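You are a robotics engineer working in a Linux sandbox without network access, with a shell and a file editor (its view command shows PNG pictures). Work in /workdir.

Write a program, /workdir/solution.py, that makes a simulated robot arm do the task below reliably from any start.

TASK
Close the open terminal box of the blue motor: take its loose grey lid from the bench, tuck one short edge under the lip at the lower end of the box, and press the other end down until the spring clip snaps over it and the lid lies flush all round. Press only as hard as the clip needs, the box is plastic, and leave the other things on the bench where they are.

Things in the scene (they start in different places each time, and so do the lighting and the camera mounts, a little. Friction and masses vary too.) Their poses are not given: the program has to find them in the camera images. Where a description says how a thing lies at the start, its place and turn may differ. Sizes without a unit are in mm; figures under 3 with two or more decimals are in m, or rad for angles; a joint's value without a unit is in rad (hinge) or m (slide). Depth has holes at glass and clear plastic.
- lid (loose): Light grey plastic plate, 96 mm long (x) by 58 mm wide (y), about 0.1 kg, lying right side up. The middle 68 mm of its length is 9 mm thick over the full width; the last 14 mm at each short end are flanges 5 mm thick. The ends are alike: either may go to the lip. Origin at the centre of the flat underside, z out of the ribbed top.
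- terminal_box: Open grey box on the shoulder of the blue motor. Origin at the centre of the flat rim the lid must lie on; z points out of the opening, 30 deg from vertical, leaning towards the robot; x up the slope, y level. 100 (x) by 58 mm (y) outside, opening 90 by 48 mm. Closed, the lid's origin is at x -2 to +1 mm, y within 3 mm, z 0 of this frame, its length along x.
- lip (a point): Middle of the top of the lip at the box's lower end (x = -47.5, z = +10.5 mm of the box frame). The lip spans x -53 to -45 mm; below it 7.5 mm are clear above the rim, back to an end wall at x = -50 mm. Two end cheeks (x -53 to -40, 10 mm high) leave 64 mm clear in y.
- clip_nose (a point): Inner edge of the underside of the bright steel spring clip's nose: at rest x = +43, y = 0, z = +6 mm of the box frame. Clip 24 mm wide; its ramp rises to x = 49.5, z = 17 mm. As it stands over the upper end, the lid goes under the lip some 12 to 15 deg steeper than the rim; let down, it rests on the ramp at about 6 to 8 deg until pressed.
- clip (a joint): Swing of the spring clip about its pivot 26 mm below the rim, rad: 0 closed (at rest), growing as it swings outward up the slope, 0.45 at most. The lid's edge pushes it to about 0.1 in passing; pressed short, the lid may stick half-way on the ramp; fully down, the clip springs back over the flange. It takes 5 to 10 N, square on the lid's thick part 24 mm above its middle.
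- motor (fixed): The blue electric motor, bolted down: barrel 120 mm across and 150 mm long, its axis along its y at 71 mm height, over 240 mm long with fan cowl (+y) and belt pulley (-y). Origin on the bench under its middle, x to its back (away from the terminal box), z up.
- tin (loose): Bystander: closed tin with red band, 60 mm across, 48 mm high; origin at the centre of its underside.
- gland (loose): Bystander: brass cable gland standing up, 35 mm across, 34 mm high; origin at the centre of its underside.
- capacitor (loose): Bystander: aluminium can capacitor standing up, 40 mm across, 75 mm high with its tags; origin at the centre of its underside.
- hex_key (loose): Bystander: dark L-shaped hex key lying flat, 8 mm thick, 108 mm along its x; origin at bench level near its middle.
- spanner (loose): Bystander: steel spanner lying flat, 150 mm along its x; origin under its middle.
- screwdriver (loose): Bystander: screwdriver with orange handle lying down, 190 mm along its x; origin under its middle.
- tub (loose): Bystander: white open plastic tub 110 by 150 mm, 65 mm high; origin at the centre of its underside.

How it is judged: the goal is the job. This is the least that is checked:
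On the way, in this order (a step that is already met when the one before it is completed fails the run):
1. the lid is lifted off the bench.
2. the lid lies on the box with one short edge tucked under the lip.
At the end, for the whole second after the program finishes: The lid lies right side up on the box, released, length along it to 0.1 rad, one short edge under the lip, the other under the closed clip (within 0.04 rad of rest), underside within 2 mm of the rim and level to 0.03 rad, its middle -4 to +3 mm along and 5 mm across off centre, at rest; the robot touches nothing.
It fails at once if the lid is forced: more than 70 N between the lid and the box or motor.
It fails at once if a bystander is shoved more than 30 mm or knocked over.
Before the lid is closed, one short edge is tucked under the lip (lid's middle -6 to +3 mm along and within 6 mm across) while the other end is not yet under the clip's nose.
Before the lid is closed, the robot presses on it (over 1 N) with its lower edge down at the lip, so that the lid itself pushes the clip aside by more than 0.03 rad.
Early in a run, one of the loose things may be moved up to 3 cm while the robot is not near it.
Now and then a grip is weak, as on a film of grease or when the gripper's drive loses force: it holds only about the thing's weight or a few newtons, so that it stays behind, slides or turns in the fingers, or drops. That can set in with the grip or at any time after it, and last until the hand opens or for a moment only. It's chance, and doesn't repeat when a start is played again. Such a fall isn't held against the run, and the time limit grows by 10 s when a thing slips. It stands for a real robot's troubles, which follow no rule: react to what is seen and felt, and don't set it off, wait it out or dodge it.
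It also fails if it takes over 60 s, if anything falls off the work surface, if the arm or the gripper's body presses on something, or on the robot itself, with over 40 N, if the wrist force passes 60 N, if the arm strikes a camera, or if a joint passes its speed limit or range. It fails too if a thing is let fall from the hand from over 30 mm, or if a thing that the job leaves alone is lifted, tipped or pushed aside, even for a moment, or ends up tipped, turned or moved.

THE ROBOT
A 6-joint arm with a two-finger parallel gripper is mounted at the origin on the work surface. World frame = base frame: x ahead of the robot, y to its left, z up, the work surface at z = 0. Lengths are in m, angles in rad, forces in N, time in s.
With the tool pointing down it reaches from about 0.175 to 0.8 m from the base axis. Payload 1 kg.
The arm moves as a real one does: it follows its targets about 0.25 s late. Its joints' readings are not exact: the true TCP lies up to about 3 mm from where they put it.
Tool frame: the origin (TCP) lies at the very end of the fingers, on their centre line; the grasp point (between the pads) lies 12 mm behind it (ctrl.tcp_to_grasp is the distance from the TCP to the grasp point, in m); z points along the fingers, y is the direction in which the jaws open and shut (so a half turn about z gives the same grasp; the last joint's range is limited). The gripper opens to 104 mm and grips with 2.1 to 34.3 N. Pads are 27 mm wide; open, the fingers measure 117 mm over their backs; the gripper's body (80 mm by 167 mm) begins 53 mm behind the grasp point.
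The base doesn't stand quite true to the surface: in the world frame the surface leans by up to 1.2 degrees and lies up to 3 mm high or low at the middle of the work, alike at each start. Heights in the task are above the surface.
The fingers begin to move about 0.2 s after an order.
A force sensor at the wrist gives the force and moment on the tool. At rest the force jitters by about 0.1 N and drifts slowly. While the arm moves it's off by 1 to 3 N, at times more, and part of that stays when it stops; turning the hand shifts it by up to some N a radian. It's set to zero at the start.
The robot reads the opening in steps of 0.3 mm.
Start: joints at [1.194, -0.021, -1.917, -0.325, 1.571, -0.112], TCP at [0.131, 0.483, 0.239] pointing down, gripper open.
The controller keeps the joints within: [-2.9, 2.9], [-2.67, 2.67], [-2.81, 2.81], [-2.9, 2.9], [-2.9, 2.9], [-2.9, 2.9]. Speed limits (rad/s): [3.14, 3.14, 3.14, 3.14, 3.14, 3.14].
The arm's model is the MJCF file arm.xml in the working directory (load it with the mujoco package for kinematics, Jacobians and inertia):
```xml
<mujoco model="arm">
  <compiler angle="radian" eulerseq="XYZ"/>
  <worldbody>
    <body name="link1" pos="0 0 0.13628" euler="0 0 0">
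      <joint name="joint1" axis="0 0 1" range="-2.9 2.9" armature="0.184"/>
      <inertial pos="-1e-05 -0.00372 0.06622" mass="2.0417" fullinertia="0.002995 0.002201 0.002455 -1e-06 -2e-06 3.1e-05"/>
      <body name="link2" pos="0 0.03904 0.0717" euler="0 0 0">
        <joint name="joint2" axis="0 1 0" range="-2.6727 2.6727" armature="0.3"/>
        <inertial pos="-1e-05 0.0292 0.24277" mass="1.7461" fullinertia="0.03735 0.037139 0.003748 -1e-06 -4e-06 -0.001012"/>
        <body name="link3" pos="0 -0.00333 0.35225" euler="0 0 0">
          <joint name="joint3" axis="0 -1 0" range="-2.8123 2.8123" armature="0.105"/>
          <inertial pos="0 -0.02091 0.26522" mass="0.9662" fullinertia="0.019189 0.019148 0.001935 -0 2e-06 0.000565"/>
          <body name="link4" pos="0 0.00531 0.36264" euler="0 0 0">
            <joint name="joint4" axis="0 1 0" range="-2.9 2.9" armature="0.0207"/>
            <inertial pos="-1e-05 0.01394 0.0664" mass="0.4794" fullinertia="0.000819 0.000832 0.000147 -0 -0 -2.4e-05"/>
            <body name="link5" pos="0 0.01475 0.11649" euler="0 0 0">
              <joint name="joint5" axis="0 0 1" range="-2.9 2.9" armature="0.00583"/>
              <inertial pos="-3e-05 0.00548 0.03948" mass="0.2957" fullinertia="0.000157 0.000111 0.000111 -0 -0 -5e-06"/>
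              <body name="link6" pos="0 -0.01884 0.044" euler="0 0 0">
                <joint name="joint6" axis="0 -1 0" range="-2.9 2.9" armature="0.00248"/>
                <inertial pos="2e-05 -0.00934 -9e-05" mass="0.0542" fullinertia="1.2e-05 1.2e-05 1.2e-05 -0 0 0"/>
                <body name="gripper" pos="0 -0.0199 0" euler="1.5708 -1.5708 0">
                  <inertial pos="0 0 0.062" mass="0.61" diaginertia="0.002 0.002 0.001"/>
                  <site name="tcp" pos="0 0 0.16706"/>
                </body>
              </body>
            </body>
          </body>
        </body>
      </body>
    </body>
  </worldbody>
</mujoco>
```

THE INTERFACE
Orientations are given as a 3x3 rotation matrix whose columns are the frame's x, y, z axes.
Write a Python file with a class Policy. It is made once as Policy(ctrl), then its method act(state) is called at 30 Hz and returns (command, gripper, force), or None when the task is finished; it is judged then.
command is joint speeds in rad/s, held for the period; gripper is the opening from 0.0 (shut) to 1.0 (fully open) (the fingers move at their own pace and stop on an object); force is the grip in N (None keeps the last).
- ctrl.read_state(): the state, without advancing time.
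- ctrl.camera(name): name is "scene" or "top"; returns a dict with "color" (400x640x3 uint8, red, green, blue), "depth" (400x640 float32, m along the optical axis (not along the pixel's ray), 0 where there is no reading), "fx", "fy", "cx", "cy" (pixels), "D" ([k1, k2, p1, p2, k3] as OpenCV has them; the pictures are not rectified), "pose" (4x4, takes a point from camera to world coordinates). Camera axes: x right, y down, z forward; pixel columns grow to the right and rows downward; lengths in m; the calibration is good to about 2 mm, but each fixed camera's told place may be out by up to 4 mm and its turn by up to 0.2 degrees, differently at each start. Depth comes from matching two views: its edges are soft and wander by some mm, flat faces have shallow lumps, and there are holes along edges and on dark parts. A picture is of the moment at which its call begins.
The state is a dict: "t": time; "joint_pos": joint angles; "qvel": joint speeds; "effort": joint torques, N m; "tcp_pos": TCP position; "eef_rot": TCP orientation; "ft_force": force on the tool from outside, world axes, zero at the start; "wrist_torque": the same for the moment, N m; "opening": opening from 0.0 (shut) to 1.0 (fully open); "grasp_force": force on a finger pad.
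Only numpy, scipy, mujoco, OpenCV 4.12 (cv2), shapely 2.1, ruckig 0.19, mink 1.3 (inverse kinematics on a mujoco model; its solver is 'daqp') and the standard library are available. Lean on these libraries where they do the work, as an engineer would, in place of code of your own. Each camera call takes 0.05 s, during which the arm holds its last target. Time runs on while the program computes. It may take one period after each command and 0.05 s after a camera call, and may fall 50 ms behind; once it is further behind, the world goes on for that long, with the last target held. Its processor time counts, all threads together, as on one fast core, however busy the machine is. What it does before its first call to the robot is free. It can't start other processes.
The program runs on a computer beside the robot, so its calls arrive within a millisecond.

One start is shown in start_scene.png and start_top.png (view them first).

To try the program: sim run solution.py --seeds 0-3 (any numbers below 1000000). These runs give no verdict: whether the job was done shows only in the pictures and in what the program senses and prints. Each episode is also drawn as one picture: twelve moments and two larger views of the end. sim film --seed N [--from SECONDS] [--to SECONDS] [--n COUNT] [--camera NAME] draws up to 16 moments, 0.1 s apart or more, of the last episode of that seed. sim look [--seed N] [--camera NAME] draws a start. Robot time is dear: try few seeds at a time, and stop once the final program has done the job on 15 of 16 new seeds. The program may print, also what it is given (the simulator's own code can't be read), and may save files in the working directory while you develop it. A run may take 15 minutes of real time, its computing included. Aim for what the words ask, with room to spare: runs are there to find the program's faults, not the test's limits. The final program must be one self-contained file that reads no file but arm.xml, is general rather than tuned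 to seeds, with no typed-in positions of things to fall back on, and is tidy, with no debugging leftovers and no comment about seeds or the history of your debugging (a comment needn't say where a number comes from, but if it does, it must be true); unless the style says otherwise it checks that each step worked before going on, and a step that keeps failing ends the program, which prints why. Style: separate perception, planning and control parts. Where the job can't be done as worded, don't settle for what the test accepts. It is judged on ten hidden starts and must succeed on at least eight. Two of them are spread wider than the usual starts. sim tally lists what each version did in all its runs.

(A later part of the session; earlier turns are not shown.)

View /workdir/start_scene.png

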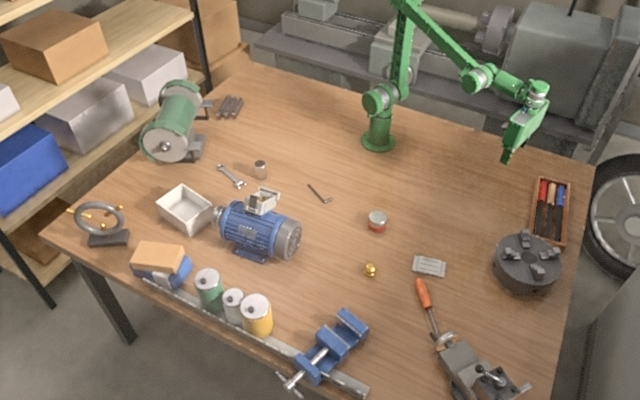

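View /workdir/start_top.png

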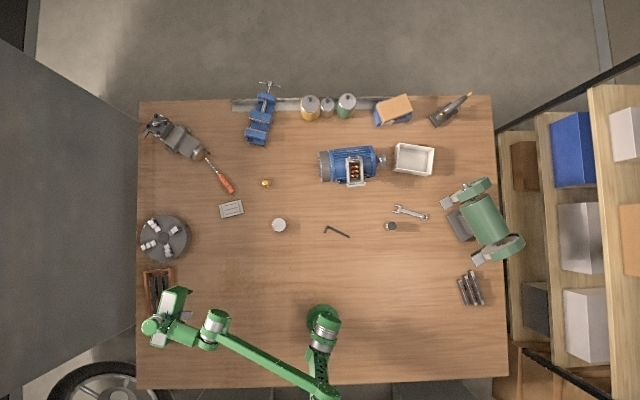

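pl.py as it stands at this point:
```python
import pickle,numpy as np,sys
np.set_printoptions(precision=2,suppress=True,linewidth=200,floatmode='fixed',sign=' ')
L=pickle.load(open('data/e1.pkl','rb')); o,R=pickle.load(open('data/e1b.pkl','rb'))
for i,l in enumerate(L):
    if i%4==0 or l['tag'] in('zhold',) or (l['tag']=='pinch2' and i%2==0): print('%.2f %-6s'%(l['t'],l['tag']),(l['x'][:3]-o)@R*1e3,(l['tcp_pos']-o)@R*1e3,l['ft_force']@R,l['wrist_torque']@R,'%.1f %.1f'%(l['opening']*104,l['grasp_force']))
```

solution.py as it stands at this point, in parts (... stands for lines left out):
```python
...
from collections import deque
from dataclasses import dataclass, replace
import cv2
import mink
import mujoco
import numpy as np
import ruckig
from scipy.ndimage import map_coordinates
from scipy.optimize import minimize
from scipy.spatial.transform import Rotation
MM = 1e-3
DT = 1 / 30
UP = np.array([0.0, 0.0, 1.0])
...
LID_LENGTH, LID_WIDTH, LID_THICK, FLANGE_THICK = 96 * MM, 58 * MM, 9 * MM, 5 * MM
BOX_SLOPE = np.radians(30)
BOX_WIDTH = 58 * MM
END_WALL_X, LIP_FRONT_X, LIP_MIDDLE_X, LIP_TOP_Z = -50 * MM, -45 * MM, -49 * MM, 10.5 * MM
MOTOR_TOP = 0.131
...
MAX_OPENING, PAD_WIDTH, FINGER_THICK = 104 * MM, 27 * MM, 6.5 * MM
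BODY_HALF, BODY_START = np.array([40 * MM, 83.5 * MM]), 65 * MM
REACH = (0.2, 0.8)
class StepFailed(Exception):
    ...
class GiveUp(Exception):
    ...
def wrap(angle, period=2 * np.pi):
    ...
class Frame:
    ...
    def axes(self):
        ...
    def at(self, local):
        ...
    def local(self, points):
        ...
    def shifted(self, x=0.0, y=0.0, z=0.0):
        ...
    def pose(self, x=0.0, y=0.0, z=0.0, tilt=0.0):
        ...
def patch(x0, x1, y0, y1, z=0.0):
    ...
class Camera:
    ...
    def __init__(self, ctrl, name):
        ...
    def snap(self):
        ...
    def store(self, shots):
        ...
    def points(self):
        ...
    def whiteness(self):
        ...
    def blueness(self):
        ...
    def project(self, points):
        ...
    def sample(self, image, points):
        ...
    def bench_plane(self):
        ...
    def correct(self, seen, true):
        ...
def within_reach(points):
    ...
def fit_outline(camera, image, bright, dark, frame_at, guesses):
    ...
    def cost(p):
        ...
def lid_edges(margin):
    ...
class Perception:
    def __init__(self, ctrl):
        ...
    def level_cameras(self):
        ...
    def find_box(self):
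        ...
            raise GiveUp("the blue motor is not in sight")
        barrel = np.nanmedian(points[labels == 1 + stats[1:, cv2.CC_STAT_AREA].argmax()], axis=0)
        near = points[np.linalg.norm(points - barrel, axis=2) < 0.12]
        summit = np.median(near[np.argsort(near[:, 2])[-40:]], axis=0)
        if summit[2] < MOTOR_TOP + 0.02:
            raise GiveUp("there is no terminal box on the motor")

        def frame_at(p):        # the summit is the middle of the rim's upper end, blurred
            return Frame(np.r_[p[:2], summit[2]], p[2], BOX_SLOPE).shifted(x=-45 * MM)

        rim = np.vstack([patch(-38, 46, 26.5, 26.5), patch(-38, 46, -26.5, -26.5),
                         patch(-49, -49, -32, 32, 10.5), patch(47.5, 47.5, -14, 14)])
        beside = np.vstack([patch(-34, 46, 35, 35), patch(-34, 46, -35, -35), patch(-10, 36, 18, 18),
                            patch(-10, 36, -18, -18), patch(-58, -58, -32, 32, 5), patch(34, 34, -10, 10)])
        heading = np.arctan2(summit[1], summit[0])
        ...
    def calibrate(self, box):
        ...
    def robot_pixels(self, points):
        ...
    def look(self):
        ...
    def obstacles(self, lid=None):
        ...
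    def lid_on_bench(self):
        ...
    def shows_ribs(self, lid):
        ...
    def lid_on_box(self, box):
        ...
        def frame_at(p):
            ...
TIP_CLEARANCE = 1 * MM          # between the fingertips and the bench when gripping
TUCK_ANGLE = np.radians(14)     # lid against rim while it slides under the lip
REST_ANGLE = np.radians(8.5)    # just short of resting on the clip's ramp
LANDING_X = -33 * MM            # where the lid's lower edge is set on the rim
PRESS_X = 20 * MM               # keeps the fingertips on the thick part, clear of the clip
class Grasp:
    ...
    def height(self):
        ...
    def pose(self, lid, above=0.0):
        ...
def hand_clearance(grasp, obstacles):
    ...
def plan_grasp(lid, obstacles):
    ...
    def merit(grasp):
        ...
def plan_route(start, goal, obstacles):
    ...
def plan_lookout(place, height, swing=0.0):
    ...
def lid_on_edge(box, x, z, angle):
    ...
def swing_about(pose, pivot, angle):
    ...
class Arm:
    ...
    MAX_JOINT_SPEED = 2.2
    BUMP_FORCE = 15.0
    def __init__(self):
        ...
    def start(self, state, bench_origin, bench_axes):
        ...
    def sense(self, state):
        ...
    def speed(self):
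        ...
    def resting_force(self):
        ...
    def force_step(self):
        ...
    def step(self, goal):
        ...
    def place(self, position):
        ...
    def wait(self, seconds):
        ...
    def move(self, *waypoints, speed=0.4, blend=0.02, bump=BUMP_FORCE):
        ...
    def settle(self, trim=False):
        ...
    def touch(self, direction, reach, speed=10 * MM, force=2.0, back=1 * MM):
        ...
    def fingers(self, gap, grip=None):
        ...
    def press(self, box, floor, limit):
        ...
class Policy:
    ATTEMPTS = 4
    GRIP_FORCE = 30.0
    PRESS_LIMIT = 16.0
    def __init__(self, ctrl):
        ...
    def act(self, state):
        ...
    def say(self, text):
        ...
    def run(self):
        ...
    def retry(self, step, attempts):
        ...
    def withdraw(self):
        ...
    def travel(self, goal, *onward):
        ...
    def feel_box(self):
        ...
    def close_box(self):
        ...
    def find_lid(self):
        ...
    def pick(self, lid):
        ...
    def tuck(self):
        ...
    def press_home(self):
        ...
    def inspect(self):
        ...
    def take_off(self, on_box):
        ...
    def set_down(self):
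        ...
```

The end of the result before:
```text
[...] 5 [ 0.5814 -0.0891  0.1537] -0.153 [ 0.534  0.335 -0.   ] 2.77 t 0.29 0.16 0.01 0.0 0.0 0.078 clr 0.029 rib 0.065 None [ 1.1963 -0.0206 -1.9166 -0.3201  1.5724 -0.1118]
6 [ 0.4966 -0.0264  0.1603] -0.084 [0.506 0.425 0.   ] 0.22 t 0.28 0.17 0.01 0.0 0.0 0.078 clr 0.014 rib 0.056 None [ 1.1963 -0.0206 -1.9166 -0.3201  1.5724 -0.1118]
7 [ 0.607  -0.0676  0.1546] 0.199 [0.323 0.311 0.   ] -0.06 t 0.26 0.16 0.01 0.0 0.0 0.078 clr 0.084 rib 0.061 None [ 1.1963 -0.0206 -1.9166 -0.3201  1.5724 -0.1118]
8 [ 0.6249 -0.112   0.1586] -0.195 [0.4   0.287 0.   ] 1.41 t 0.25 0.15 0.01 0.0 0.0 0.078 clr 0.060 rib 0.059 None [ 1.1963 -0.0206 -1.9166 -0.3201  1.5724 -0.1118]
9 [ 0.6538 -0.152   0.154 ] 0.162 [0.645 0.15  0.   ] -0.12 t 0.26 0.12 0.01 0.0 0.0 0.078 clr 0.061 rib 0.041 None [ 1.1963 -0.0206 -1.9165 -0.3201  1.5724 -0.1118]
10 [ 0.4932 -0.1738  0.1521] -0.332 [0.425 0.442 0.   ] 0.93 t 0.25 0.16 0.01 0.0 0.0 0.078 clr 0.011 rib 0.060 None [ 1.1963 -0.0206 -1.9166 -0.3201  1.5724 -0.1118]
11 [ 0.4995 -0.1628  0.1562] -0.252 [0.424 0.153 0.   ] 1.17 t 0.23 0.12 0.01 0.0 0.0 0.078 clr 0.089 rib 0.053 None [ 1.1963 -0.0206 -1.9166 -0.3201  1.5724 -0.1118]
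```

```bash
cd /workdir; python - <<'E'
s=open('solution.py').read()
s=s.replace('''        def frame_at(p):        # the summit is the middle of the rim's upper end, blurred
            return Frame(np.r_[p[:2], summit[2]], p[2], BOX_SLOPE).shifted(x=-45 * MM)
''','''        def frame_at(p):        # the summit is the rim's upper end, which blur lowers by some mm
            return Frame(np.r_[p[:2], summit[2] + 6 * MM], p[2], BOX_SLOPE).shifted(x=-45 * MM)
''')
open('solution.py','w').write(s)
E
cat > tail.py <<'E'

import pickle as _pk
_P=Policy
class Policy(_P):
    def act(s,st):
        if s.job is None: s.log=[]; s.pics=[]; s.last=None
        r=_P.act(s,st)
        g=s.job; names=[]
        while g is not None and getattr(g,'gi_frame',None) is not None:
            names.append(g.gi_code.co_name); g=g.gi_yieldfrom
        a=s.arm
        s.log.append(dict(t=st['t'],tag='.'.join(n for n in names if n not in('run','retry','close_box','step','place','wait')),goal=a.goal.copy(),p=a.position,f=a.force,tq=st['wrist_torque'],op=a.opening,gf=st['grasp_force'],q=st['joint_pos']))
        if s.eyes.top.color is not s.last: s.last=s.eyes.top.color; s.pics.append((st['t'],(s.last-4).astype(np.uint8)))
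        if r is None:
            key='%03d_%03d'%(round(s.eyes.box_seen.origin[0]*1e3),round(abs(s.eyes.box_seen.origin[1])*1e3)); print('log',key)
            _pk.dump(dict(log=s.log,o=s.box.origin,R=s.box.axes,pics=s.pics,side=s.ctrl.camera('scene')['color'],uv=s.eyes.top.project(s.box.origin),uvs=s.eyes.side.project(s.box.origin)),open(f'data/r{key}.pkl','wb'))
        return r
E
cat > pl.py <<'E'
import pickle,numpy as np,sys
np.set_printoptions(precision=1,suppress=True,linewidth=200,formatter={'float':lambda x:'%6.1f'%x})
d=pickle.load(open(f'data/r{sys.argv[1]}.pkl','rb')); o,R=d['o'],d['R']; L=d['log']
t0,t1,n=float(sys.argv[2]),float(sys.argv[3]),int(sys.argv[4])
for i,l in enumerate(L):
    if t0<=l['t']<=t1 and (i%n==0 or l['tag']!=L[i-1]['tag']): print('%.2f %-22s'%(l['t'],l['tag'][:22]),(l['goal'][:3]-o)@R*1e3,(l['p']-o)@R*1e3,l['f']@R,'%.1f %.1f'%(l['op']*1e3,l['gf']))
E
cat solution.py tail.py > dev.py; sim run dev.py --seeds 0-0
```

```text
seed 0: ran (35.93 s, 0.17 s of it while the program computed)
  peaks (forces smoothed over 0.04 s; joint_speed as a share of its limit): {'wrist_N': 13.4, 'joint_speed': 0.68}
  printed:
     11.1 s  box felt [-4.6 -2.7 -5. ] mm from where it was seen
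     18.0 s  lid gripped, bench at -0.4 mm, Grasp(lid=Frame(origin=array([4.40718114e-01, 1.51370491e-01, 8.67361738e-19]), yaw=np.float64(-0.5003533610915527), slope=0.0), shift=0.0, tilt=np.float64(0.0), opening=0.078)
     25.7 s  rim met -1.1 mm, end wall -2.7 mm from plan
     33.0 s  pressed from 16.9 to 9.1 mm above the rim with up to 5.3 N
     34.6 s  lid seen +25.1 along, +0.8 mm across the box, turned -0.05 rad
     34.6 s  the box is closed
    log 474_005
seed 0 drawn, picture: /workdir/pics/film_14_0.png
1 run
```

View /workdir/pics/film_14_0.png

```bash
cd /workdir; python pl.py 474_005 0 21 5; python pl.py 474_005 21 34 2
```

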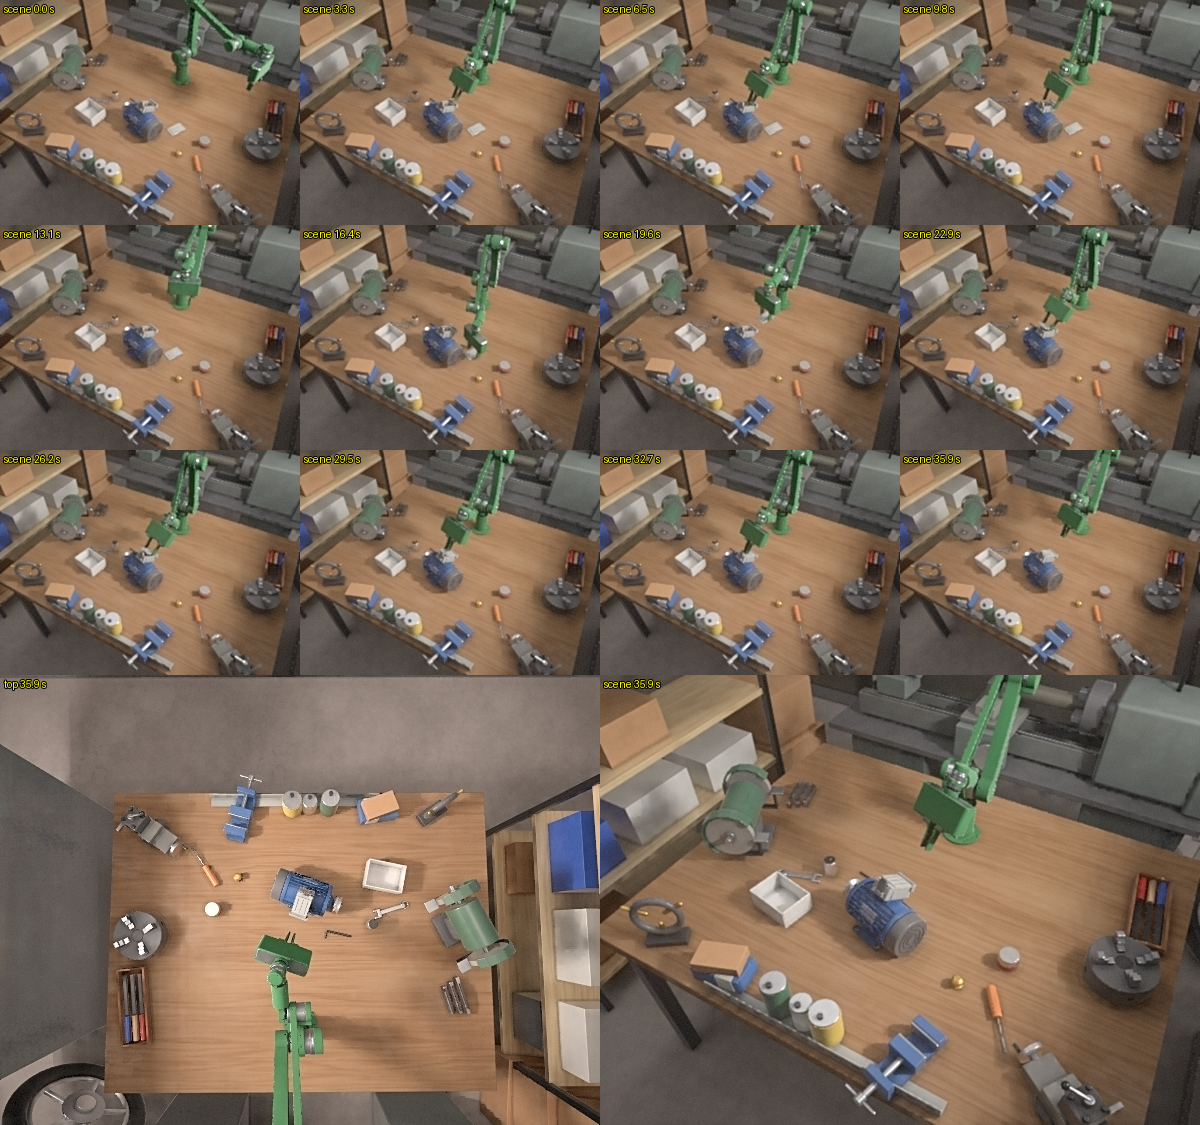

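```text
0.00 feel_box.travel.move   [-384.1  343.1  311.6] [-384.1  343.1  311.6] [  -0.1    0.1    0.1] 103.9 0.0
0.58 feel_box.travel.move   [-376.5  335.5  307.2] [-383.9  343.2  311.7] [  -0.9   -0.0   -0.2] 103.9 0.0
0.75 feel_box.travel.move   [-348.9  307.9  291.2] [-378.5  340.6  310.7] [  -0.7   -0.6    1.4] 77.4 0.0
0.92 feel_box.travel.move   [-302.8  261.7  264.5] [-360.3  323.2  300.3] [  -0.8   -0.1   -1.2] 30.6 0.0
1.08 feel_box.travel.move   [-252.8  211.6  235.6] [-323.6  289.1  280.6] [   1.1    2.1    1.0] 20.3 0.0
1.25 feel_box.travel.move   [-202.8  161.4  206.6] [-276.7  244.2  254.5] [   2.4   -0.0   -0.2] 20.0 0.0
1.42 feel_box.travel.move   [-152.8  111.3  177.7] [-227.6  195.8  225.8] [   2.7   -1.2   -2.0] 20.0 0.0
1.58 feel_box.travel.move   [-103.1   61.5  148.9] [-178.2  146.8  196.2] [   5.1   -0.7    0.2] 20.0 0.0
1.75 feel_box.travel.move   [ -64.3   22.7  126.5] [-129.0   97.6  166.9] [   5.5   -1.9   -1.1] 20.0 0.0
1.92 feel_box.travel.move   [ -45.8    5.0  114.3] [ -85.1   51.7  141.8] [   8.9   -4.4   -1.1] 20.0 0.0
2.08 feel_box.travel.move   [ -42.7    3.9   89.4] [ -57.3   20.9  124.8] [   7.2   -5.7   -0.3] 20.0 0.0
2.25 feel_box.travel.move   [ -47.1    3.9   52.0] [ -43.9    8.0  105.6] [   8.1   -5.4    0.4] 20.0 0.0
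2.42 feel_box.travel.move   [ -44.8    3.2   30.6] [ -41.7    4.0   74.9] [   7.2   -5.2   -0.8] 20.0 0.0
2.55 feel_box.settle        [ -44.4    2.7   29.5] [ -42.0    2.6   51.9] [   7.0   -5.6   -0.8] 20.0 0.0
2.58 feel_box.settle        [ -44.4    2.7   29.5] [ -42.1    2.2   47.5] [   7.1   -5.6   -0.6] 20.0 0.0
2.75 feel_box.settle        [ -44.4    2.7   29.5] [ -42.9    0.8   35.2] [   6.8   -5.1   -1.1] 20.0 0.0
2.92 feel_box.settle        [ -44.4    2.7   29.5] [ -43.0    1.0   31.5] [   7.3   -5.3   -0.8] 20.0 0.0
3.08 feel_box.settle        [ -44.4    2.7   29.5] [ -42.9    1.3   30.5] [   7.3   -5.4   -0.7] 20.0 0.0
3.22 feel_box.touch         [ -44.4    2.7   29.1] [ -42.8    1.3   30.2] [   7.4   -5.6   -0.5] 20.0 0.0
3.25 feel_box.touch         [ -44.4    2.7   28.8] [ -42.8    1.3   30.2] [   7.4   -5.6   -0.5] 20.0 0.0
3.42 feel_box.touch         [ -44.4    2.7   27.1] [ -43.5    2.1   29.5] [   7.1   -5.7   -0.3] 20.0 0.0
3.58 feel_box.touch         [ -44.4    2.7   25.5] [ -44.2    2.8   28.0] [   7.2   -5.7   -0.5] 20.0 0.0
3.75 feel_box.touch         [ -44.4    2.7   23.8] [ -44.5    3.1   26.4] [   7.0   -5.4   -0.9] 20.0 0.0
3.92 feel_box.touch         [ -44.4    2.7   22.1] [ -44.6    3.5   24.8] [   6.9   -5.5   -1.0] 20.0 0.0
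4.08 feel_box.touch         [ -44.4    2.7   20.5] [ -44.6    3.5   23.1] [   7.1   -5.8   -0.5] 20.0 0.0
4.25 feel_box.touch         [ -44.4    2.7   18.8] [ -44.6    3.3   21.4] [   7.3   -5.6   -0.4] 20.0 0.0
4.42 feel_box.touch         [ -44.4    2.7   17.1] [ -44.5    3.2   19.8] [   6.9   -5.3   -0.4] 20.0 0.0
4.58 feel_box.touch         [ -44.4    2.7   15.5] [ -44.5    3.1   18.1] [   7.2   -5.4   -0.7] 20.0 0.0
4.75 feel_box.touch         [ -44.4    2.7   13.8] [ -44.5    3.1   16.4] [   7.4   -5.9   -0.2] 20.0 0.0
4.92 feel_box.touch         [ -44.4    2.7   12.1] [ -44.5    3.1   14.7] [   7.3   -5.3   -0.4] 20.0 0.0
5.08 feel_box.touch         [ -44.4    2.7   10.5] [ -44.5    3.1   13.1] [   7.0   -5.6   -0.7] 20.0 0.0
5.25 feel_box.touch         [ -44.4    2.7    8.8] [ -44.5    3.1   11.4] [   7.2   -6.3   -0.4] 20.0 0.0
5.42 feel_box.touch         [ -44.4    2.7   13.9] [ -44.3    3.3   10.5] [   4.6   -8.1    6.1] 20.0 3.5
5.48 feel_box.move          [ -44.3    2.7   11.5] [ -44.4    3.2   10.5] [   4.9   -7.2    5.0] 20.0 2.7
5.58 feel_box.move          [ -40.2    2.7   12.1] [ -44.6    3.4   10.7] [   6.9   -5.1   -0.4] 20.0 0.0
5.75 feel_box.move          [ -20.5    2.8   14.8] [ -42.9    3.2   11.1] [   7.1   -6.0   -0.6] 20.0 0.0
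5.92 feel_box.move          [ -16.1    2.4   13.9] [ -30.7    3.8   13.1] [   8.0   -5.5   -0.4] 20.0 0.0
6.08 feel_box.move          [ -15.8    2.8    5.3] [ -19.8    2.8   14.3] [   7.1   -4.9   -0.4] 20.0 0.0
6.22 feel_box.settle        [ -15.4    2.8    4.0] [ -17.4    2.7   10.9] [   7.4   -6.4   -0.3] 20.0 0.0
6.25 feel_box.settle        [ -15.4    2.8    4.0] [ -17.1    2.8    9.7] [   6.9   -5.9   -0.3] 20.0 0.0
6.42 feel_box.settle        [ -15.4    2.8    4.0] [ -16.1    3.1    5.7] [   6.7   -5.4   -0.7] 20.0 0.0
6.58 feel_box.settle        [ -15.4    2.8    4.0] [ -15.7    3.3    4.3] [   7.2   -5.5   -0.4] 20.0 0.0
6.62 feel_box.touch         [ -15.8    2.8    4.0] [ -15.7    3.3    4.2] [   7.0   -5.2   -0.4] 20.0 0.0
6.75 feel_box.touch         [ -17.5    2.8    4.0] [ -15.6    3.3    4.0] [   7.3   -5.3   -0.3] 20.0 0.0
6.92 feel_box.touch         [ -19.7    2.8    4.0] [ -15.3    3.2    4.3] [   7.0   -5.6   -0.1] 20.0 0.0
7.08 feel_box.touch         [ -21.9    2.8    4.0] [ -17.7    2.9    4.0] [   7.3   -5.4   -0.7] 20.0 0.0
7.25 feel_box.touch         [ -24.0    2.8    4.0] [ -20.4    3.0    3.7] [   6.8   -5.4   -0.8] 20.0 0.0
7.42 feel_box.touch         [ -26.2    2.8    4.0] [ -22.9    3.1    3.6] [   6.8   -5.5   -0.4] 20.0 0.0
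7.58 feel_box.touch         [ -28.4    2.8    4.0] [ -25.2    3.2    3.5] [   7.5   -5.3   -0.9] 20.0 0.0
7.75 feel_box.touch         [ -30.5    2.8    4.0] [ -27.3    3.2    3.6] [   6.9   -5.4   -0.5] 20.0 0.0
7.92 feel_box.touch         [ -32.7    2.8    4.0] [ -29.4    3.2    3.8] [   7.1   -4.7   -0.2] 20.0 0.0
8.08 feel_box.touch         [ -34.9    2.8    4.0] [ -31.4    3.2    3.9] [   8.1   -5.0   -1.2] 20.0 0.6
8.25 feel_box.move          [ -30.4    2.8    4.0] [ -31.5    3.1    4.2] [  10.8   -5.1   -3.6] 20.0 1.7
8.42 feel_box.move          [ -21.4    2.8    4.6] [ -31.4    3.2    3.8] [   7.7   -5.8    0.1] 20.0 0.3
8.58 feel_box.move          [ -15.5    2.8    5.0] [ -27.3    3.6    3.8] [   6.7   -5.2   -1.0] 20.0 0.0
8.62 feel_box.fingers       [ -15.5    2.8    5.0] [ -25.5    3.6    4.0] [   7.2   -6.4   -1.1] 20.0 0.0
8.75 feel_box.fingers       [ -15.5    2.8    5.0] [ -19.6    3.3    4.5] [   7.5   -5.2   -0.7] 20.0 0.0
8.92 feel_box.fingers       [ -15.5    2.8    5.0] [ -16.8    3.2    4.7] [   7.0   -5.6   -0.4] 37.9 0.0
9.08 feel_box.fingers       [ -15.5    2.8    5.0] [ -16.0    3.2    4.8] [   6.8   -5.7   -0.3] 81.5 0.0
9.25 feel_box.fingers       [ -15.5    2.8    5.0] [ -15.8    3.2    4.8] [   7.0   -5.6   -0.4] 87.7 0.0
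9.32 feel_box.move          [ -15.5    2.8    4.9] [ -15.7    3.2    4.8] [   6.9   -5.6   -0.7] 88.0 0.0
9.42 feel_box.move          [ -15.5    2.8    2.5] [ -15.7    3.2    4.8] [   7.0   -5.5   -0.6] 88.0 0.0
9.58 feel_box.move          [ -15.5    2.8   -3.3] [ -15.2    3.2    4.3] [   7.2   -5.6   -0.5] 88.0 0.0
9.75 feel_box.settle        [ -15.5    2.8   -5.0] [ -15.4    3.2    0.0] [   7.1   -6.0   -0.5] 88.0 0.0
9.92 feel_box.settle        [ -15.5    2.8   -5.0] [ -15.6    3.2   -3.5] [   6.9   -5.4   -0.6] 88.0 0.0
10.08 feel_box.fingers       [ -15.5    2.8   -5.0] [ -15.6    3.2   -4.7] [   7.1   -5.3   -0.5] 88.0 0.0
10.25 feel_box.fingers       [ -15.5    2.8   -5.0] [ -15.6    3.2   -5.0] [   7.1   -5.6   -0.1] 88.0 0.0
10.42 feel_box.fingers       [ -15.5    2.8   -5.0] [ -15.4    1.4   -5.2] [   7.7  -10.3   -0.9] 61.4 0.0
10.52 feel_box               [ -15.5   -0.0   -5.0] [ -15.3    0.0   -5.4] [   2.2   -9.6    5.0] 58.2 10.0
10.55 feel_box.fingers       [ -15.5   -0.0   -5.0] [ -15.3   -0.0   -5.4] [   2.6   -9.4    4.6] 58.2 10.0
10.58 feel_box.fingers       [ -15.5   -0.0   -5.0] [ -15.3   -0.0   -5.4] [   2.5   -9.5    4.7] 58.2 10.0
10.75 feel_box.fingers       [ -15.5   -0.0   -5.0] [ -15.2   -0.0   -5.5] [   3.6   -6.9    4.2] 58.2 10.0
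10.92 feel_box.fingers       [ -15.5   -0.0   -5.0] [ -15.5    2.4   -5.3] [   7.5   -5.2   -0.7] 76.9 0.0
11.05 find_lid.withdraw.move [ -15.5    0.0   -4.9] [ -15.1    0.9   -5.3] [   7.5   -5.1   -0.8] 78.0 0.0
11.08 find_lid.withdraw.move [ -15.5   -0.0   -4.5] [ -15.0    0.3   -5.4] [   7.2   -6.5   -1.3] 78.0 0.0
11.25 find_lid.withdraw.move [ -15.5   -0.0   12.5] [ -15.2    0.2   -4.7] [   7.1   -5.4   -0.7] 78.0 0.0
11.42 find_lid.withdraw.move [ -15.5   -0.0   49.2] [ -15.5   -0.3    4.1] [   6.8   -6.7   -2.3] 78.0 0.0
11.58 find_lid.withdraw.move [ -15.5   -0.0   69.1] [ -14.3    0.1   29.7] [   6.4   -5.4   -0.7] 78.0 0.0
11.72 find_lid.travel.move   [ -15.5    0.0   70.0] [ -13.8    0.7   51.3] [   7.5   -6.6    0.0] 78.0 0.0
11.75 find_lid.travel.move   [ -15.8    0.1   70.2] [ -14.0    1.3   55.4] [   8.0   -6.7   -0.4] 78.0 0.0
11.92 find_lid.travel.move   [ -26.1    3.8   79.3] [ -15.3    1.6   66.4] [   8.1   -5.4   -0.6] 78.0 0.0
12.08 find_lid.travel.move   [ -56.4   14.5  105.9] [ -20.9    0.9   73.3] [   7.8   -5.4   -1.8] 78.0 0.0
12.25 find_lid.travel.move   [ -99.0   29.6  143.3] [ -41.2    8.5   89.3] [   6.8   -3.5   -1.5] 78.0 0.0
12.42 find_lid.travel.move   [-131.7   41.2  172.0] [ -72.1   21.7  116.7] [   4.5   -2.2   -0.5] 78.0 0.0
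12.58 find_lid.travel.move   [-144.5   45.8  183.3] [-107.7   36.0  148.3] [   5.0   -1.9   -2.3] 78.0 0.0
12.72 find_lid               [-145.1   46.0  183.8] [-129.1   42.9  167.1] [   4.2   -3.2   -2.4] 78.0 0.0
12.75 find_lid               [-145.1   46.0  183.8] [-132.8   43.9  170.4] [   4.2   -2.9   -1.0] 78.0 0.0
12.92 pick.travel.move       [-145.1   46.0  183.8] [-142.9   45.7  179.2] [   4.3   -2.0   -2.9] 78.0 0.0
13.24 pick.travel.move       [-142.2   50.1  176.8] [-145.2   46.2  183.2] [   4.5   -1.6   -2.7] 78.0 0.0
13.41 pick.travel.move       [-131.5   65.6  150.6] [-143.4   48.5  180.2] [   4.7   -1.7   -2.7] 78.0 0.0
13.57 pick.travel.move       [-113.3   91.7  106.5] [-136.1   58.4  164.2] [   4.3   -2.5   -3.1] 78.0 0.0
13.74 pick.travel.move       [ -94.9  118.2   61.6] [-121.5   78.0  132.2] [   4.1   -3.3   -1.5] 78.0 0.0
13.91 pick.travel.move       [ -83.7  134.3   34.2] [-103.9  102.3   91.3] [   5.7   -5.7   -3.0] 78.0 0.0
14.07 pick.travel.move       [ -86.8  137.2   18.3] [ -89.4  120.6   55.3] [   7.5   -4.4   -2.2] 78.0 0.0
14.24 pick.travel.move       [-103.7  137.8  -12.0] [ -85.1  131.0   31.0] [   6.1   -6.4   -3.6] 78.0 0.0
14.41 pick.travel.move       [-118.7  138.5  -39.2] [ -91.5  135.9    5.6] [   7.3   -6.6   -3.9] 78.0 0.0
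14.57 pick.travel.move       [-121.8  139.1  -45.6] [-105.9  137.2  -22.5] [   6.2   -6.9   -3.5] 78.0 0.0
14.64 pick.move              [-121.9  139.1  -45.6] [-110.5  137.4  -30.7] [   5.9   -6.9   -4.1] 78.0 0.0
14.74 pick.move              [-123.4  139.1  -48.3] [-115.0  137.7  -38.6] [   5.8   -6.9   -3.9] 78.0 0.0
14.91 pick.move              [-131.2  139.1  -61.9] [-119.7  138.8  -45.2] [   5.5   -7.1   -3.5] 78.0 0.0
15.07 pick.move              [-139.6  139.1  -76.3] [-126.4  139.4  -54.9] [   6.0   -6.2   -2.7] 78.0 0.0
15.24 pick.move              [-146.3  139.1  -88.0] [-134.5  139.5  -68.0] [   6.2   -5.6   -4.0] 78.0 0.0
15.38 pick.settle            [-146.8  139.1  -88.9] [-140.8  139.4  -78.4] [   6.7   -6.8   -3.7] 78.0 0.0
15.41 pick.settle            [-146.8  139.1  -88.9] [-142.1  139.4  -80.6] [   6.7   -7.0   -3.0] 78.0 0.0
15.57 pick.settle            [-146.8  139.1  -88.9] [-145.7  139.5  -86.6] [   6.2   -7.0   -3.2] 78.0 0.0
15.74 pick.settle            [-146.8  139.1  -88.9] [-146.7  139.5  -88.3] [   6.5   -6.3   -3.6] 78.0 0.0
15.91 pick.settle            [-146.8  139.1  -88.9] [-147.0  139.5  -88.8] [   5.9   -6.0   -3.5] 78.0 0.0
15.97 pick.touch             [-147.0  139.1  -89.2] [-147.0  139.5  -88.9] [   5.9   -6.1   -3.3] 78.0 0.0
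16.07 pick.touch             [-147.5  139.1  -90.0] [-147.1  139.5  -88.9] [   6.1   -6.4   -3.3] 78.0 0.0
16.24 pick.touch             [-148.3  139.1  -91.5] [-147.5  139.5  -89.5] [   6.2   -6.6   -3.5] 78.0 0.0
16.41 pick.touch             [-149.2  139.1  -92.9] [-148.2  139.4  -90.7] [   6.0   -6.8   -3.1] 78.0 0.0
16.57 pick.touch             [-150.0  139.1  -94.4] [-148.9  139.2  -92.1] [   5.9   -6.4   -3.5] 78.0 0.0
16.74 pick.touch             [-150.8  139.1  -95.8] [-149.7  139.0  -93.6] [   6.1   -6.4   -3.5] 78.0 0.0
16.91 pick.touch             [-151.7  139.1  -97.3] [-150.5  139.0  -95.1] [   6.4   -6.4   -3.6] 78.0 0.0
17.07 pick.touch             [-152.5  139.1  -98.7] [-151.3  139.0  -96.5] [   6.2   -6.4   -3.4] 78.0 0.0
17.24 pick.touch             [-153.3  139.1 -100.1] [-152.1  139.0  -97.9] [   6.3   -6.5   -3.4] 78.0 0.0
17.41 pick.touch             [-150.8  139.1  -95.7] [-152.3  139.1  -99.0] [   6.3  -11.6    7.2] 78.0 4.8
17.51 pick                   [-152.0  139.1  -97.9] [-152.4  139.1  -98.9] [   6.5  -10.2    4.1] 78.0 3.5
17.57 pick                   [-152.0  139.1  -97.9] [-152.5  139.0  -98.7] [   6.5   -6.4   -2.3] 78.0 0.8
17.61 pick.fingers           [-152.0  139.1  -97.9] [-152.6  139.0  -98.6] [   7.0   -5.9   -2.5] 78.0 0.7
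17.74 pick.fingers           [-152.0  139.1  -97.9] [-152.7  138.9  -98.5] [   7.3   -6.1   -2.9] 78.0 0.6
17.91 pick.fingers           [-152.0  139.1  -97.9] [-153.8  140.0  -98.0] [   6.2   -5.4   -3.3] 60.1 0.3
18.04 tuck.move              [-152.0  139.1  -97.9] [-153.9  140.1  -97.8] [   6.1   -6.0   -3.0] 57.9 30.0
18.07 tuck.move              [-151.9  139.1  -97.6] [-153.8  139.9  -97.9] [   6.3   -5.9   -3.3] 57.9 30.0
18.24 tuck.move              [-144.4  139.1  -84.7] [-153.8  139.6  -97.7] [   5.0   -6.9   -4.9] 57.9 30.0
18.41 tuck.move              [-123.3  139.1  -48.1] [-149.0  137.5  -91.5] [   5.4   -6.8   -4.0] 57.9 30.0
18.57 tuck.move              [ -94.7  139.1    1.5] [-135.2  137.5  -68.4] [   4.5   -6.4   -4.0] 57.9 30.0
18.74 tuck.move              [ -74.6  138.6   36.7] [-110.4  138.4  -29.3] [   6.6   -6.9   -3.1] 57.9 30.0
18.91 tuck.move              [ -75.7  119.6   52.7] [ -86.9  138.3   10.5] [   6.4   -6.0   -4.4] 57.9 30.0
19.07 tuck.move              [ -92.2   70.3   62.5] [ -78.0  130.6   39.3] [   4.7   -6.2   -4.5] 57.9 30.0
19.24 tuck.move              [-108.8   20.6   72.1] [ -83.6   96.8   55.7] [   4.3   -6.1   -3.1] 57.9 30.0
19.41 tuck.move              [-114.2   -0.5   80.4] [ -96.2   49.6   66.9] [   4.5   -6.5   -5.3] 57.9 30.0
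19.57 tuck.move              [ -97.1   -4.3   81.1] [-106.7   15.6   75.5] [   5.6   -6.3   -4.6] 57.9 30.0
19.74 tuck.move              [ -66.0   -2.2   73.7] [-102.2    1.4   79.5] [   4.8   -6.4   -3.4] 57.9 30.0
19.91 tuck.move              [ -34.1    0.2   65.8] [ -80.2   -1.3   75.6] [   5.8   -6.6   -3.1] 57.9 30.0
20.07 tuck.move              [  -3.0    2.3   58.4] [ -53.4   -0.2   68.3] [   6.3   -5.3   -3.5] 57.9 30.0
20.24 tuck.move              [  13.0    0.1   57.5] [ -23.9    3.2   62.1] [   5.9   -6.1   -0.8] 57.9 30.0
20.41 tuck.move              [  13.3   -0.0   56.1] [  -0.4    0.7   57.9] [   6.7   -5.5   -0.4] 57.9 30.0
20.57 tuck.move              [  13.3   -0.0   45.1] [   9.1    0.2   56.8] [   6.9   -5.5   -0.1] 57.9 30.0
20.74 tuck.move              [  13.3   -0.0   33.6] [  12.0   -0.2   50.7] [   5.4   -5.9   -0.3] 57.9 30.0
20.91 tuck.move              [  13.3   -0.0   22.1] [  12.8   -0.4   40.7] [   6.3   -5.7   -0.5] 57.9 30.0
< truncated lines 142-203 >
...-0.0   11.7] [   6.7   -5.6   -0.0] 57.9 30.0
25.04 tuck.touch             [  -3.7   -0.0   11.9] [  -1.0   -0.0   11.7] [   6.7   -5.7   -0.1] 57.9 30.0
25.11 tuck.touch             [  -4.3   -0.0   11.9] [  -1.6   -0.0   11.8] [   6.3   -5.5   -0.3] 57.9 30.0
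25.18 tuck.touch             [  -5.0   -0.0   11.9] [  -2.3   -0.0   11.8] [   6.6   -5.8    0.2] 57.9 30.0
25.24 tuck.touch             [  -5.7   -0.0   11.9] [  -3.0   -0.0   11.7] [   7.1   -5.9    0.2] 57.9 30.0
25.31 tuck.touch             [  -6.3   -0.0   11.9] [  -3.6   -0.0   11.8] [   6.9   -5.6    0.4] 57.9 30.0
25.38 tuck.touch             [  -7.0   -0.0   11.9] [  -4.3   -0.0   11.7] [   6.6   -5.5    0.3] 57.9 30.0
25.44 tuck.touch             [  -7.7   -0.0   11.9] [  -5.0   -0.0   11.8] [   6.8   -5.4   -0.3] 57.9 30.0
25.51 tuck.touch             [  -8.3   -0.0   11.9] [  -5.1   -0.1   12.0] [   8.7   -5.6   -0.3] 57.9 30.0
25.57 tuck.touch             [  -1.4   -0.0   11.9] [  -5.1   -0.1   12.3] [   9.8   -5.4   -0.5] 57.9 30.0
25.64 tuck.touch             [  -4.6   -0.0   11.9] [  -5.2   -0.2   12.5] [  10.2   -5.1   -0.6] 57.9 30.0
25.68 tuck                   [  -4.6   -0.0   11.9] [  -5.2   -0.2   12.4] [  10.0   -5.4    0.7] 57.9 30.0
25.71 tuck                   [  -4.6   -0.0   11.9] [  -5.1   -0.2   12.0] [   9.3   -5.7    0.9] 57.9 30.0
25.77 tuck                   [  -4.6   -0.0   11.9] [  -5.1   -0.2   11.7] [   9.1   -5.4    2.1] 57.9 30.0
25.84 tuck                   [  -4.6   -0.0   11.9] [  -5.0   -0.2   11.6] [   8.9   -5.7    2.5] 57.9 30.0
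25.91 tuck                   [  -4.6   -0.0   11.9] [  -5.0   -0.2   11.6] [   8.8   -5.8    2.4] 57.9 30.0
25.98 tuck                   [  -4.6   -0.0   11.9] [  -5.0   -0.2   11.6] [   8.6   -6.0    2.5] 57.9 30.0
26.04 tuck                   [  -4.5   -0.0   11.5] [  -5.0   -0.2   11.6] [   8.8   -6.1    2.3] 57.9 30.0
26.11 tuck                   [  -4.4   -0.0   11.1] [  -5.0   -0.2   11.5] [   9.0   -6.1    2.3] 57.9 30.0
26.18 tuck                   [  -4.3   -0.0   10.8] [  -5.0   -0.2   11.4] [   8.3   -5.9    2.0] 57.9 30.0
26.24 tuck                   [  -4.2   -0.0   10.4] [  -4.9   -0.2   11.2] [   8.1   -6.3    2.6] 57.9 30.0
26.31 tuck                   [  -4.2   -0.0   10.0] [  -4.9   -0.2   11.0] [   8.0   -6.2    1.8] 57.9 30.0
26.38 tuck                   [  -4.1   -0.0    9.6] [  -4.8   -0.1   10.7] [   8.3   -6.5    2.0] 57.9 30.0
26.44 tuck                   [  -4.0   -0.0    9.2] [  -4.7   -0.1   10.3] [   7.8   -6.4    2.0] 57.9 30.0
26.51 tuck                   [  -3.9   -0.0    8.9] [  -4.7   -0.0   10.0] [   7.5   -5.9    2.1] 57.9 30.0
26.57 tuck                   [  -3.8   -0.0    8.5] [  -4.6   -0.0    9.6] [   7.4   -6.2    1.9] 57.9 30.0
26.64 tuck                   [  -3.8   -0.0    8.1] [  -4.5    0.1    9.2] [   7.0   -5.8    2.0] 57.9 30.0
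26.71 tuck                   [  -3.7   -0.0    7.7] [  -4.5    0.2    8.8] [   6.7   -6.1    1.8] 57.9 30.0
26.77 tuck.settle            [  -3.7   -0.0    7.5] [  -4.4    0.2    8.4] [   6.4   -6.2    1.8] 57.9 30.0
26.84 tuck.settle            [  -3.7   -0.0    7.5] [  -4.3    0.2    8.1] [   6.2   -6.4    2.4] 57.9 30.0
26.91 tuck.settle            [  -3.7   -0.0    7.5] [  -4.2    0.2    7.7] [   6.2   -5.8    1.6] 57.9 30.0
26.98 tuck.fingers           [  -3.7   -0.0    7.5] [  -4.2    0.4    7.5] [   6.4   -5.9    1.7] 57.9 30.0
27.04 tuck.fingers           [  -3.7   -0.0    7.5] [  -4.2    0.4    7.4] [   6.7   -5.9    1.8] 57.9 30.0
27.11 tuck.fingers           [  -3.7   -0.0    7.5] [  -4.1    0.4    7.3] [   6.6   -5.4    1.1] 57.9 30.0
27.18 tuck.fingers           [  -3.7   -0.0    7.5] [  -4.1    0.4    7.2] [   6.5   -5.6    1.1] 57.9 30.0
27.24 tuck.fingers           [  -3.7   -0.0    7.5] [  -3.8    0.3    7.3] [   7.0   -5.2    0.5] 67.7 0.0
27.31 tuck.fingers           [  -3.7   -0.0    7.5] [  -3.6    0.2    7.3] [   7.1   -5.5    0.2] 75.5 0.0
27.38 tuck.fingers           [  -3.7   -0.0    7.5] [  -3.6    0.1    7.3] [   7.1   -5.4    0.3] 77.4 0.0
27.44 tuck.fingers           [  -3.7   -0.0    7.5] [  -3.7    0.1    7.3] [   6.9   -5.3    0.4] 78.0 0.0
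27.48 press_home.move        [  -3.7   -0.0    7.5] [  -3.7    0.1    7.3] [   6.9   -5.3    0.4] 78.0 0.0
27.51 press_home.move        [  -3.6   -0.0    7.7] [  -3.7    0.1    7.3] [   7.4   -5.0    0.4] 78.0 0.0
27.57 press_home.move        [  -3.4   -0.0    9.2] [  -3.7    0.1    7.3] [   7.1   -5.3    0.3] 78.0 0.0
27.64 press_home.move        [  -2.8   -0.0   13.0] [  -3.7    0.1    7.3] [   7.0   -5.4    0.3] 78.0 0.0
27.71 press_home.move        [  -1.9   -0.0   18.1] [  -3.9   -0.1    7.6] [   6.9   -5.5    0.6] 78.0 0.0
27.77 press_home.move        [  -1.0   -0.0   23.2] [  -3.8   -0.1    8.7] [   6.8   -5.3    0.2] 78.0 0.0
27.84 press_home.move        [  -0.3    0.0   27.2] [  -3.3   -0.1   10.8] [   6.7   -5.7    0.5] 78.0 0.0
27.91 press_home.move        [  -0.1    0.0   28.9] [  -2.4    0.0   14.0] [   8.1   -6.1   -1.0] 78.0 0.0
27.98 press_home.move        [  -0.0    0.0   29.2] [  -1.2    0.2   17.8] [   7.1   -5.7   -0.7] 78.0 0.0
28.04 press_home.move        [   0.1    0.0   29.2] [  -0.2    0.2   21.4] [   8.1   -5.6    0.3] 78.0 0.0
28.11 press_home.move        [   1.6    0.0   29.2] [   0.2    0.2   24.3] [   7.2   -5.6   -0.5] 78.0 0.0
28.18 press_home.move        [   6.6    0.0   29.2] [   0.3    0.1   26.2] [   7.2   -5.3   -0.6] 78.0 0.0
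28.24 press_home.move        [  13.1    0.0   29.2] [   0.6    0.0   27.3] [   6.6   -5.8   -0.7] 78.0 0.0
28.31 press_home.move        [  18.2   -0.0   29.2] [   1.9    0.1   27.9] [   6.6   -5.5   -0.5] 68.2 0.0
28.38 press_home.move        [  19.9   -0.0   29.2] [   4.8    0.4   28.3] [   7.6   -5.2   -0.5] 51.4 0.0
28.44 press_home.move        [  20.0   -0.0   29.2] [   9.1    0.5   29.1] [   6.5   -6.3   -0.0] 32.8 0.0
28.48 press_home.fingers     [  20.0   -0.0   29.2] [  11.3    0.4   29.5] [   6.8   -6.4   -0.4] 23.5 0.0
28.51 press_home.fingers     [  20.0   -0.0   29.2] [  13.3    0.2   29.6] [   6.9   -6.2   -0.3] 17.6 0.0
28.57 press_home.fingers     [  20.0   -0.0   29.2] [  16.1   -0.3   29.6] [   7.9   -5.1   -1.0] 13.3 0.0
28.64 press_home.fingers     [  20.0   -0.0   29.2] [  17.8   -0.3   29.5] [   7.0   -5.6   -0.5] 12.5 0.0
28.71 press_home.fingers     [  20.0   -0.0   29.2] [  18.7   -0.3   29.4] [   7.0   -5.2   -0.6] 12.2 0.0
28.77 press_home.fingers     [  20.0   -0.0   29.2] [  19.2   -0.2   29.2] [   6.8   -5.2   -0.4] 11.9 0.0
28.84 press_home.settle      [  20.0   -0.0   29.2] [  19.5   -0.2   29.2] [   7.0   -5.3   -0.6] 11.9 0.0
28.91 press_home.settle      [  20.0   -0.0   29.2] [  19.7   -0.1   29.1] [   7.0   -5.3   -0.4] 11.9 0.0
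28.98 press_home.settle      [  20.0   -0.0   29.2] [  19.8   -0.1   29.1] [   7.0   -5.0   -0.6] 11.9 0.0
29.04 press_home.touch       [  20.0   -0.0   28.9] [  19.9   -0.0   29.0] [   7.0   -5.3   -0.5] 11.9 0.0
29.11 press_home.touch       [  20.0   -0.0   28.2] [  19.9   -0.0   29.0] [   7.1   -5.5   -0.3] 11.9 0.0
29.18 press_home.touch       [  20.0   -0.0   27.6] [  20.0   -0.0   29.0] [   7.3   -5.5   -0.5] 11.9 0.0
29.24 press_home.touch       [  20.0   -0.0   26.9] [  19.9    0.0   28.7] [   7.0   -5.7   -0.6] 11.9 0.0
29.31 press_home.touch       [  20.0   -0.0   26.2] [  19.9    0.0   28.3] [   7.0   -5.5   -0.1] 11.9 0.0
29.38 press_home.touch       [  20.0   -0.0   25.6] [  19.9    0.0   27.9] [   6.9   -5.6   -0.4] 11.9 0.0
29.44 press_home.touch       [  20.0   -0.0   24.9] [  20.0    0.0   27.3] [   7.0   -5.4   -0.5] 11.9 0.0
29.51 press_home.touch       [  20.0   -0.0   24.2] [  20.0    0.0   26.8] [   6.6   -5.1   -0.5] 11.9 0.0
29.57 press_home.touch       [  20.0   -0.0   23.6] [  20.1    0.0   26.1] [   6.8   -5.6   -0.5] 11.9 0.0
29.64 press_home.touch       [  20.0   -0.0   22.9] [  20.1    0.0   25.5] [   6.9   -5.2   -0.9] 11.9 0.0
29.71 press_home.touch       [  20.0   -0.0   22.2] [  20.1    0.0   24.9] [   7.1   -5.3   -0.8] 11.9 0.0
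29.77 press_home.touch       [  20.0   -0.0   21.6] [  20.1    0.0   24.2] [   6.9   -5.1   -0.1] 11.9 0.0
29.84 press_home.touch       [  20.0   -0.0   20.9] [  20.1    0.0   23.6] [   7.1   -5.5   -0.6] 11.9 0.0
29.91 press_home.touch       [  20.0   -0.0   20.2] [  20.1    0.0   22.9] [   7.0   -5.1   -1.0] 11.9 0.0
29.98 press_home.touch       [  20.0   -0.0   19.6] [  20.1    0.0   22.3] [   7.0   -4.8   -0.5] 11.9 0.0
30.04 press_home.touch       [  20.0   -0.0   18.9] [  20.1    0.0   21.6] [   7.1   -5.7   -0.4] 11.9 0.0
30.11 press_home.touch       [  20.0   -0.0   18.2] [  20.1    0.0   20.9] [   7.1   -5.8   -0.4] 11.9 0.0
30.18 press_home.touch       [  20.0   -0.0   17.6] [  20.1    0.0   20.3] [   7.5   -5.4   -0.3] 11.9 0.0
30.24 press_home.touch       [  20.0   -0.0   16.9] [  20.1    0.0   19.6] [   7.2   -5.5   -0.8] 11.9 0.0
30.31 press_home.touch       [  20.0    0.0   16.2] [  20.1    0.0   18.9] [   7.3   -5.3   -0.4] 11.9 0.0
30.38 press_home.touch       [  20.0    0.0   15.6] [  20.2    0.1   18.4] [   6.7   -5.4    0.4] 11.9 0.5
30.44 press_home.touch       [  20.0    0.0   14.9] [  20.3    0.1   17.8] [   7.0   -5.8    0.8] 11.9 0.7
30.51 press_home.touch       [  20.0    0.0   14.2] [  20.4    0.1   17.2] [   6.5   -5.8    1.0] 11.9 0.8
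30.57 press_home.touch       [  20.0   -0.0   20.1] [  20.5    0.2   16.6] [   6.8   -6.3    1.3] 11.9 1.0
30.64 press_home.touch       [  20.0    0.0   17.4] [  20.5    0.1   16.2] [   6.9   -5.7    1.2] 11.9 0.8
30.68 press_home             [  20.0    0.0   17.4] [  20.5    0.1   16.3] [   7.5   -5.6    0.4] 11.9 0.5
30.71 press_home             [  20.0    0.0   17.4] [  20.4    0.0   16.5] [   7.2   -5.3   -0.1] 11.9 0.2
30.77 press_home             [  20.0    0.0   17.4] [  20.4    0.0   16.9] [   7.2   -5.0   -0.1] 11.9 0.2
30.84 press_home             [  20.0    0.0   17.4] [  20.4    0.0   17.1] [   7.3   -5.2   -0.2] 11.9 0.1
30.91 press_home             [  20.0    0.0   17.4] [  20.4    0.0   17.1] [   7.0   -5.5    0.0] 11.9 0.1
30.98 press_home.press       [  20.0    0.0   17.2] [  20.5    0.0   17.2] [   6.9   -5.7    0.0] 11.9 0.1
31.04 press_home.press       [  20.0    0.0   16.7] [  20.5    0.0   17.3] [   6.9   -5.5   -0.3] 11.9 0.1
31.11 press_home.press       [  20.0    0.0   16.2] [  20.5    0.0   17.3] [   7.0   -5.5   -0.3] 11.9 0.1
31.18 press_home.press       [  20.0    0.0   15.8] [  20.5    0.0   17.3] [   6.9   -5.2   -0.3] 11.9 0.1
31.24 press_home.press       [  20.0    0.0   15.3] [  20.8    0.0   17.5] [   7.0   -5.2   -0.4] 11.9 0.1
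31.31 press_home.press       [  20.0    0.0   14.8] [  20.9    0.0   17.3] [   6.8   -5.3    0.4] 11.9 0.5
31.38 press_home.press       [  20.0    0.0   14.4] [  20.9    0.1   17.1] [   6.6   -5.9    1.0] 11.9 0.9
31.44 press_home.press       [  20.0   -0.0   13.9] [  20.9    0.1   16.6] [   7.3   -5.9    1.8] 11.9 1.0
31.51 press_home.press       [  20.0   -0.0   13.4] [  20.9    0.1   16.2] [   7.8   -5.5    2.4] 11.9 1.2
31.57 press_home.press       [  20.1   -0.0   13.0] [  20.9    0.0   15.7] [   8.4   -5.9    2.6] 11.9 1.4
31.64 press_home.press       [  20.1   -0.0   12.5] [  21.0    0.0   15.3] [   8.6   -5.4    2.9] 11.9 1.6
31.71 press_home.press       [  20.2   -0.0   12.0] [  21.0    0.0   14.8] [   8.5   -5.5    3.2] 11.9 1.8
31.77 press_home.press       [  20.2   -0.0   11.6] [  19.4    0.4   13.0] [   7.0   -5.4   -0.5] 11.9 0.0
31.84 press_home.press       [  20.2   -0.0   11.1] [  19.2    0.2   12.3] [   6.9   -5.2   -0.4] 11.9 0.1
31.91 press_home.press       [  20.2   -0.0   10.6] [  19.2    0.1   11.8] [   7.4   -5.5   -0.7] 11.9 0.1
31.98 press_home.press       [  20.2   -0.0   10.2] [  19.1    0.0   11.4] [   7.2   -5.5   -0.2] 11.9 0.1
32.04 press_home.press       [  20.2   -0.0    9.7] [  19.1   -0.0   10.9] [   7.2   -4.9   -0.6] 11.9 0.0
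32.11 press_home.press       [  20.2   -0.0    9.2] [  19.1   -0.1   10.4] [   7.1   -5.3   -0.6] 11.9 0.0
32.17 press_home.press       [  20.2   -0.0    8.9] [  19.4   -0.1   10.1] [   7.2   -5.5   -0.2] 11.9 0.0
32.24 press_home.press       [  20.2   -0.0    8.7] [  19.7   -0.1    9.8] [   7.0   -5.3   -0.7] 11.9 0.0
32.31 press_home.press       [  20.2   -0.0    8.6] [  19.9   -0.1    9.5] [   7.5   -5.6   -1.2] 11.9 0.0
32.38 press_home.press       [  20.2   -0.0    8.4] [  20.0   -0.0    9.2] [   5.9   -6.0    1.5] 11.9 1.0
32.44 press_home.press       [  20.1   -0.1    8.2] [  20.2    0.2    9.2] [   6.1   -6.0    2.1] 11.9 1.2
32.51 press_home.press       [  20.1   -0.1    8.1] [  20.4    0.5    9.2] [   6.0   -5.9    2.4] 11.9 1.5
32.58 press_home.press       [  20.1   -0.2    7.9] [  20.5    0.6    9.2] [   6.0   -6.3    3.3] 11.9 1.8
32.64 press_home.press       [  20.0   -0.2    7.7] [  20.5    0.9    9.2] [   6.7   -6.5    3.4] 11.9 1.8
32.71 press_home.move        [  20.0   -0.3    7.7] [  20.7    1.1    9.1] [   5.4   -6.3    5.2] 11.9 2.9
32.77 press_home.move        [  20.0   -0.2    9.2] [  20.8    1.2    9.1] [   5.4   -6.4    7.3] 11.9 3.7
32.84 press_home.move        [  20.0   -0.1   12.8] [  20.9    1.2    9.1] [   5.0   -6.3    7.3] 11.9 3.9
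32.91 press_home.move        [  20.0   -0.0   16.0] [  20.9    1.2    9.1] [   5.6   -6.1    6.1] 11.9 3.3
32.98 press_home.move        [  20.0   -0.0   17.0] [  20.4    1.1    9.3] [   7.1   -5.3    0.5] 11.9 0.5
33.04 inspect.move           [  20.0    0.0   17.1] [  20.3    0.6   10.5] [   7.1   -5.4   -0.9] 11.9 0.0
33.11 inspect.move           [  19.3   -0.0   18.6] [  20.8   -0.5   12.4] [   7.4   -4.9   -0.4] 11.9 0.0
33.17 inspect.move           [  16.7   -0.0   24.1] [  21.1   -1.8   13.8] [   7.9   -5.0   -0.6] 11.9 0.0
33.24 inspect.move           [  12.3   -0.0   33.6] [  20.7   -1.7   15.2] [   7.7   -5.1   -1.4] 11.9 0.0
33.31 inspect.move           [   7.3   -0.0   44.4] [  19.6   -1.5   17.6] [   7.2   -4.8   -1.2] 11.9 0.0
33.38 inspect.move           [   2.1    0.2   54.0] [  17.6   -1.1   22.1] [   7.2   -5.9   -0.2] 11.9 0.0
33.44 inspect.move           [  -5.5    0.8   61.8] [  14.8   -0.8   28.6] [   7.6   -5.6   -0.7] 11.9 0.0
33.51 inspect.move           [ -16.5    0.3   69.8] [  11.4   -0.5   36.6] [   6.9   -5.3    0.1] 11.9 0.0
33.58 inspect.move           [ -29.8   -1.0   79.1] [   6.9   -0.2   45.0] [   8.0   -5.0   -0.8] 11.9 0.0
33.64 inspect.move           [ -43.3   -2.5   88.5] [   0.4    0.0   53.5] [   8.7   -5.1   -1.0] 11.9 0.0
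33.71 inspect.move           [ -55.2   -3.3   96.9] [  -8.2   -0.2   62.2] [   7.7   -5.0   -0.1] 11.9 0.0
33.77 inspect.move           [ -63.8   -2.8  103.4] [ -18.5   -0.7   71.3] [   8.9   -5.8   -1.3] 11.9 0.0
33.84 inspect.move           [ -68.6   -1.1  107.8] [ -29.6   -1.4   80.4] [   8.9   -5.2   -1.0] 11.9 0.0
33.91 inspect.move           [ -69.9   -0.1  109.8] [ -40.4   -1.8   88.7] [   8.4   -6.0    0.1] 11.9 0.0
33.98 inspect.move           [ -70.0   -0.0  110.0] [ -49.9   -1.2   95.8] [   7.2   -6.4    0.2] 11.9 0.0
```

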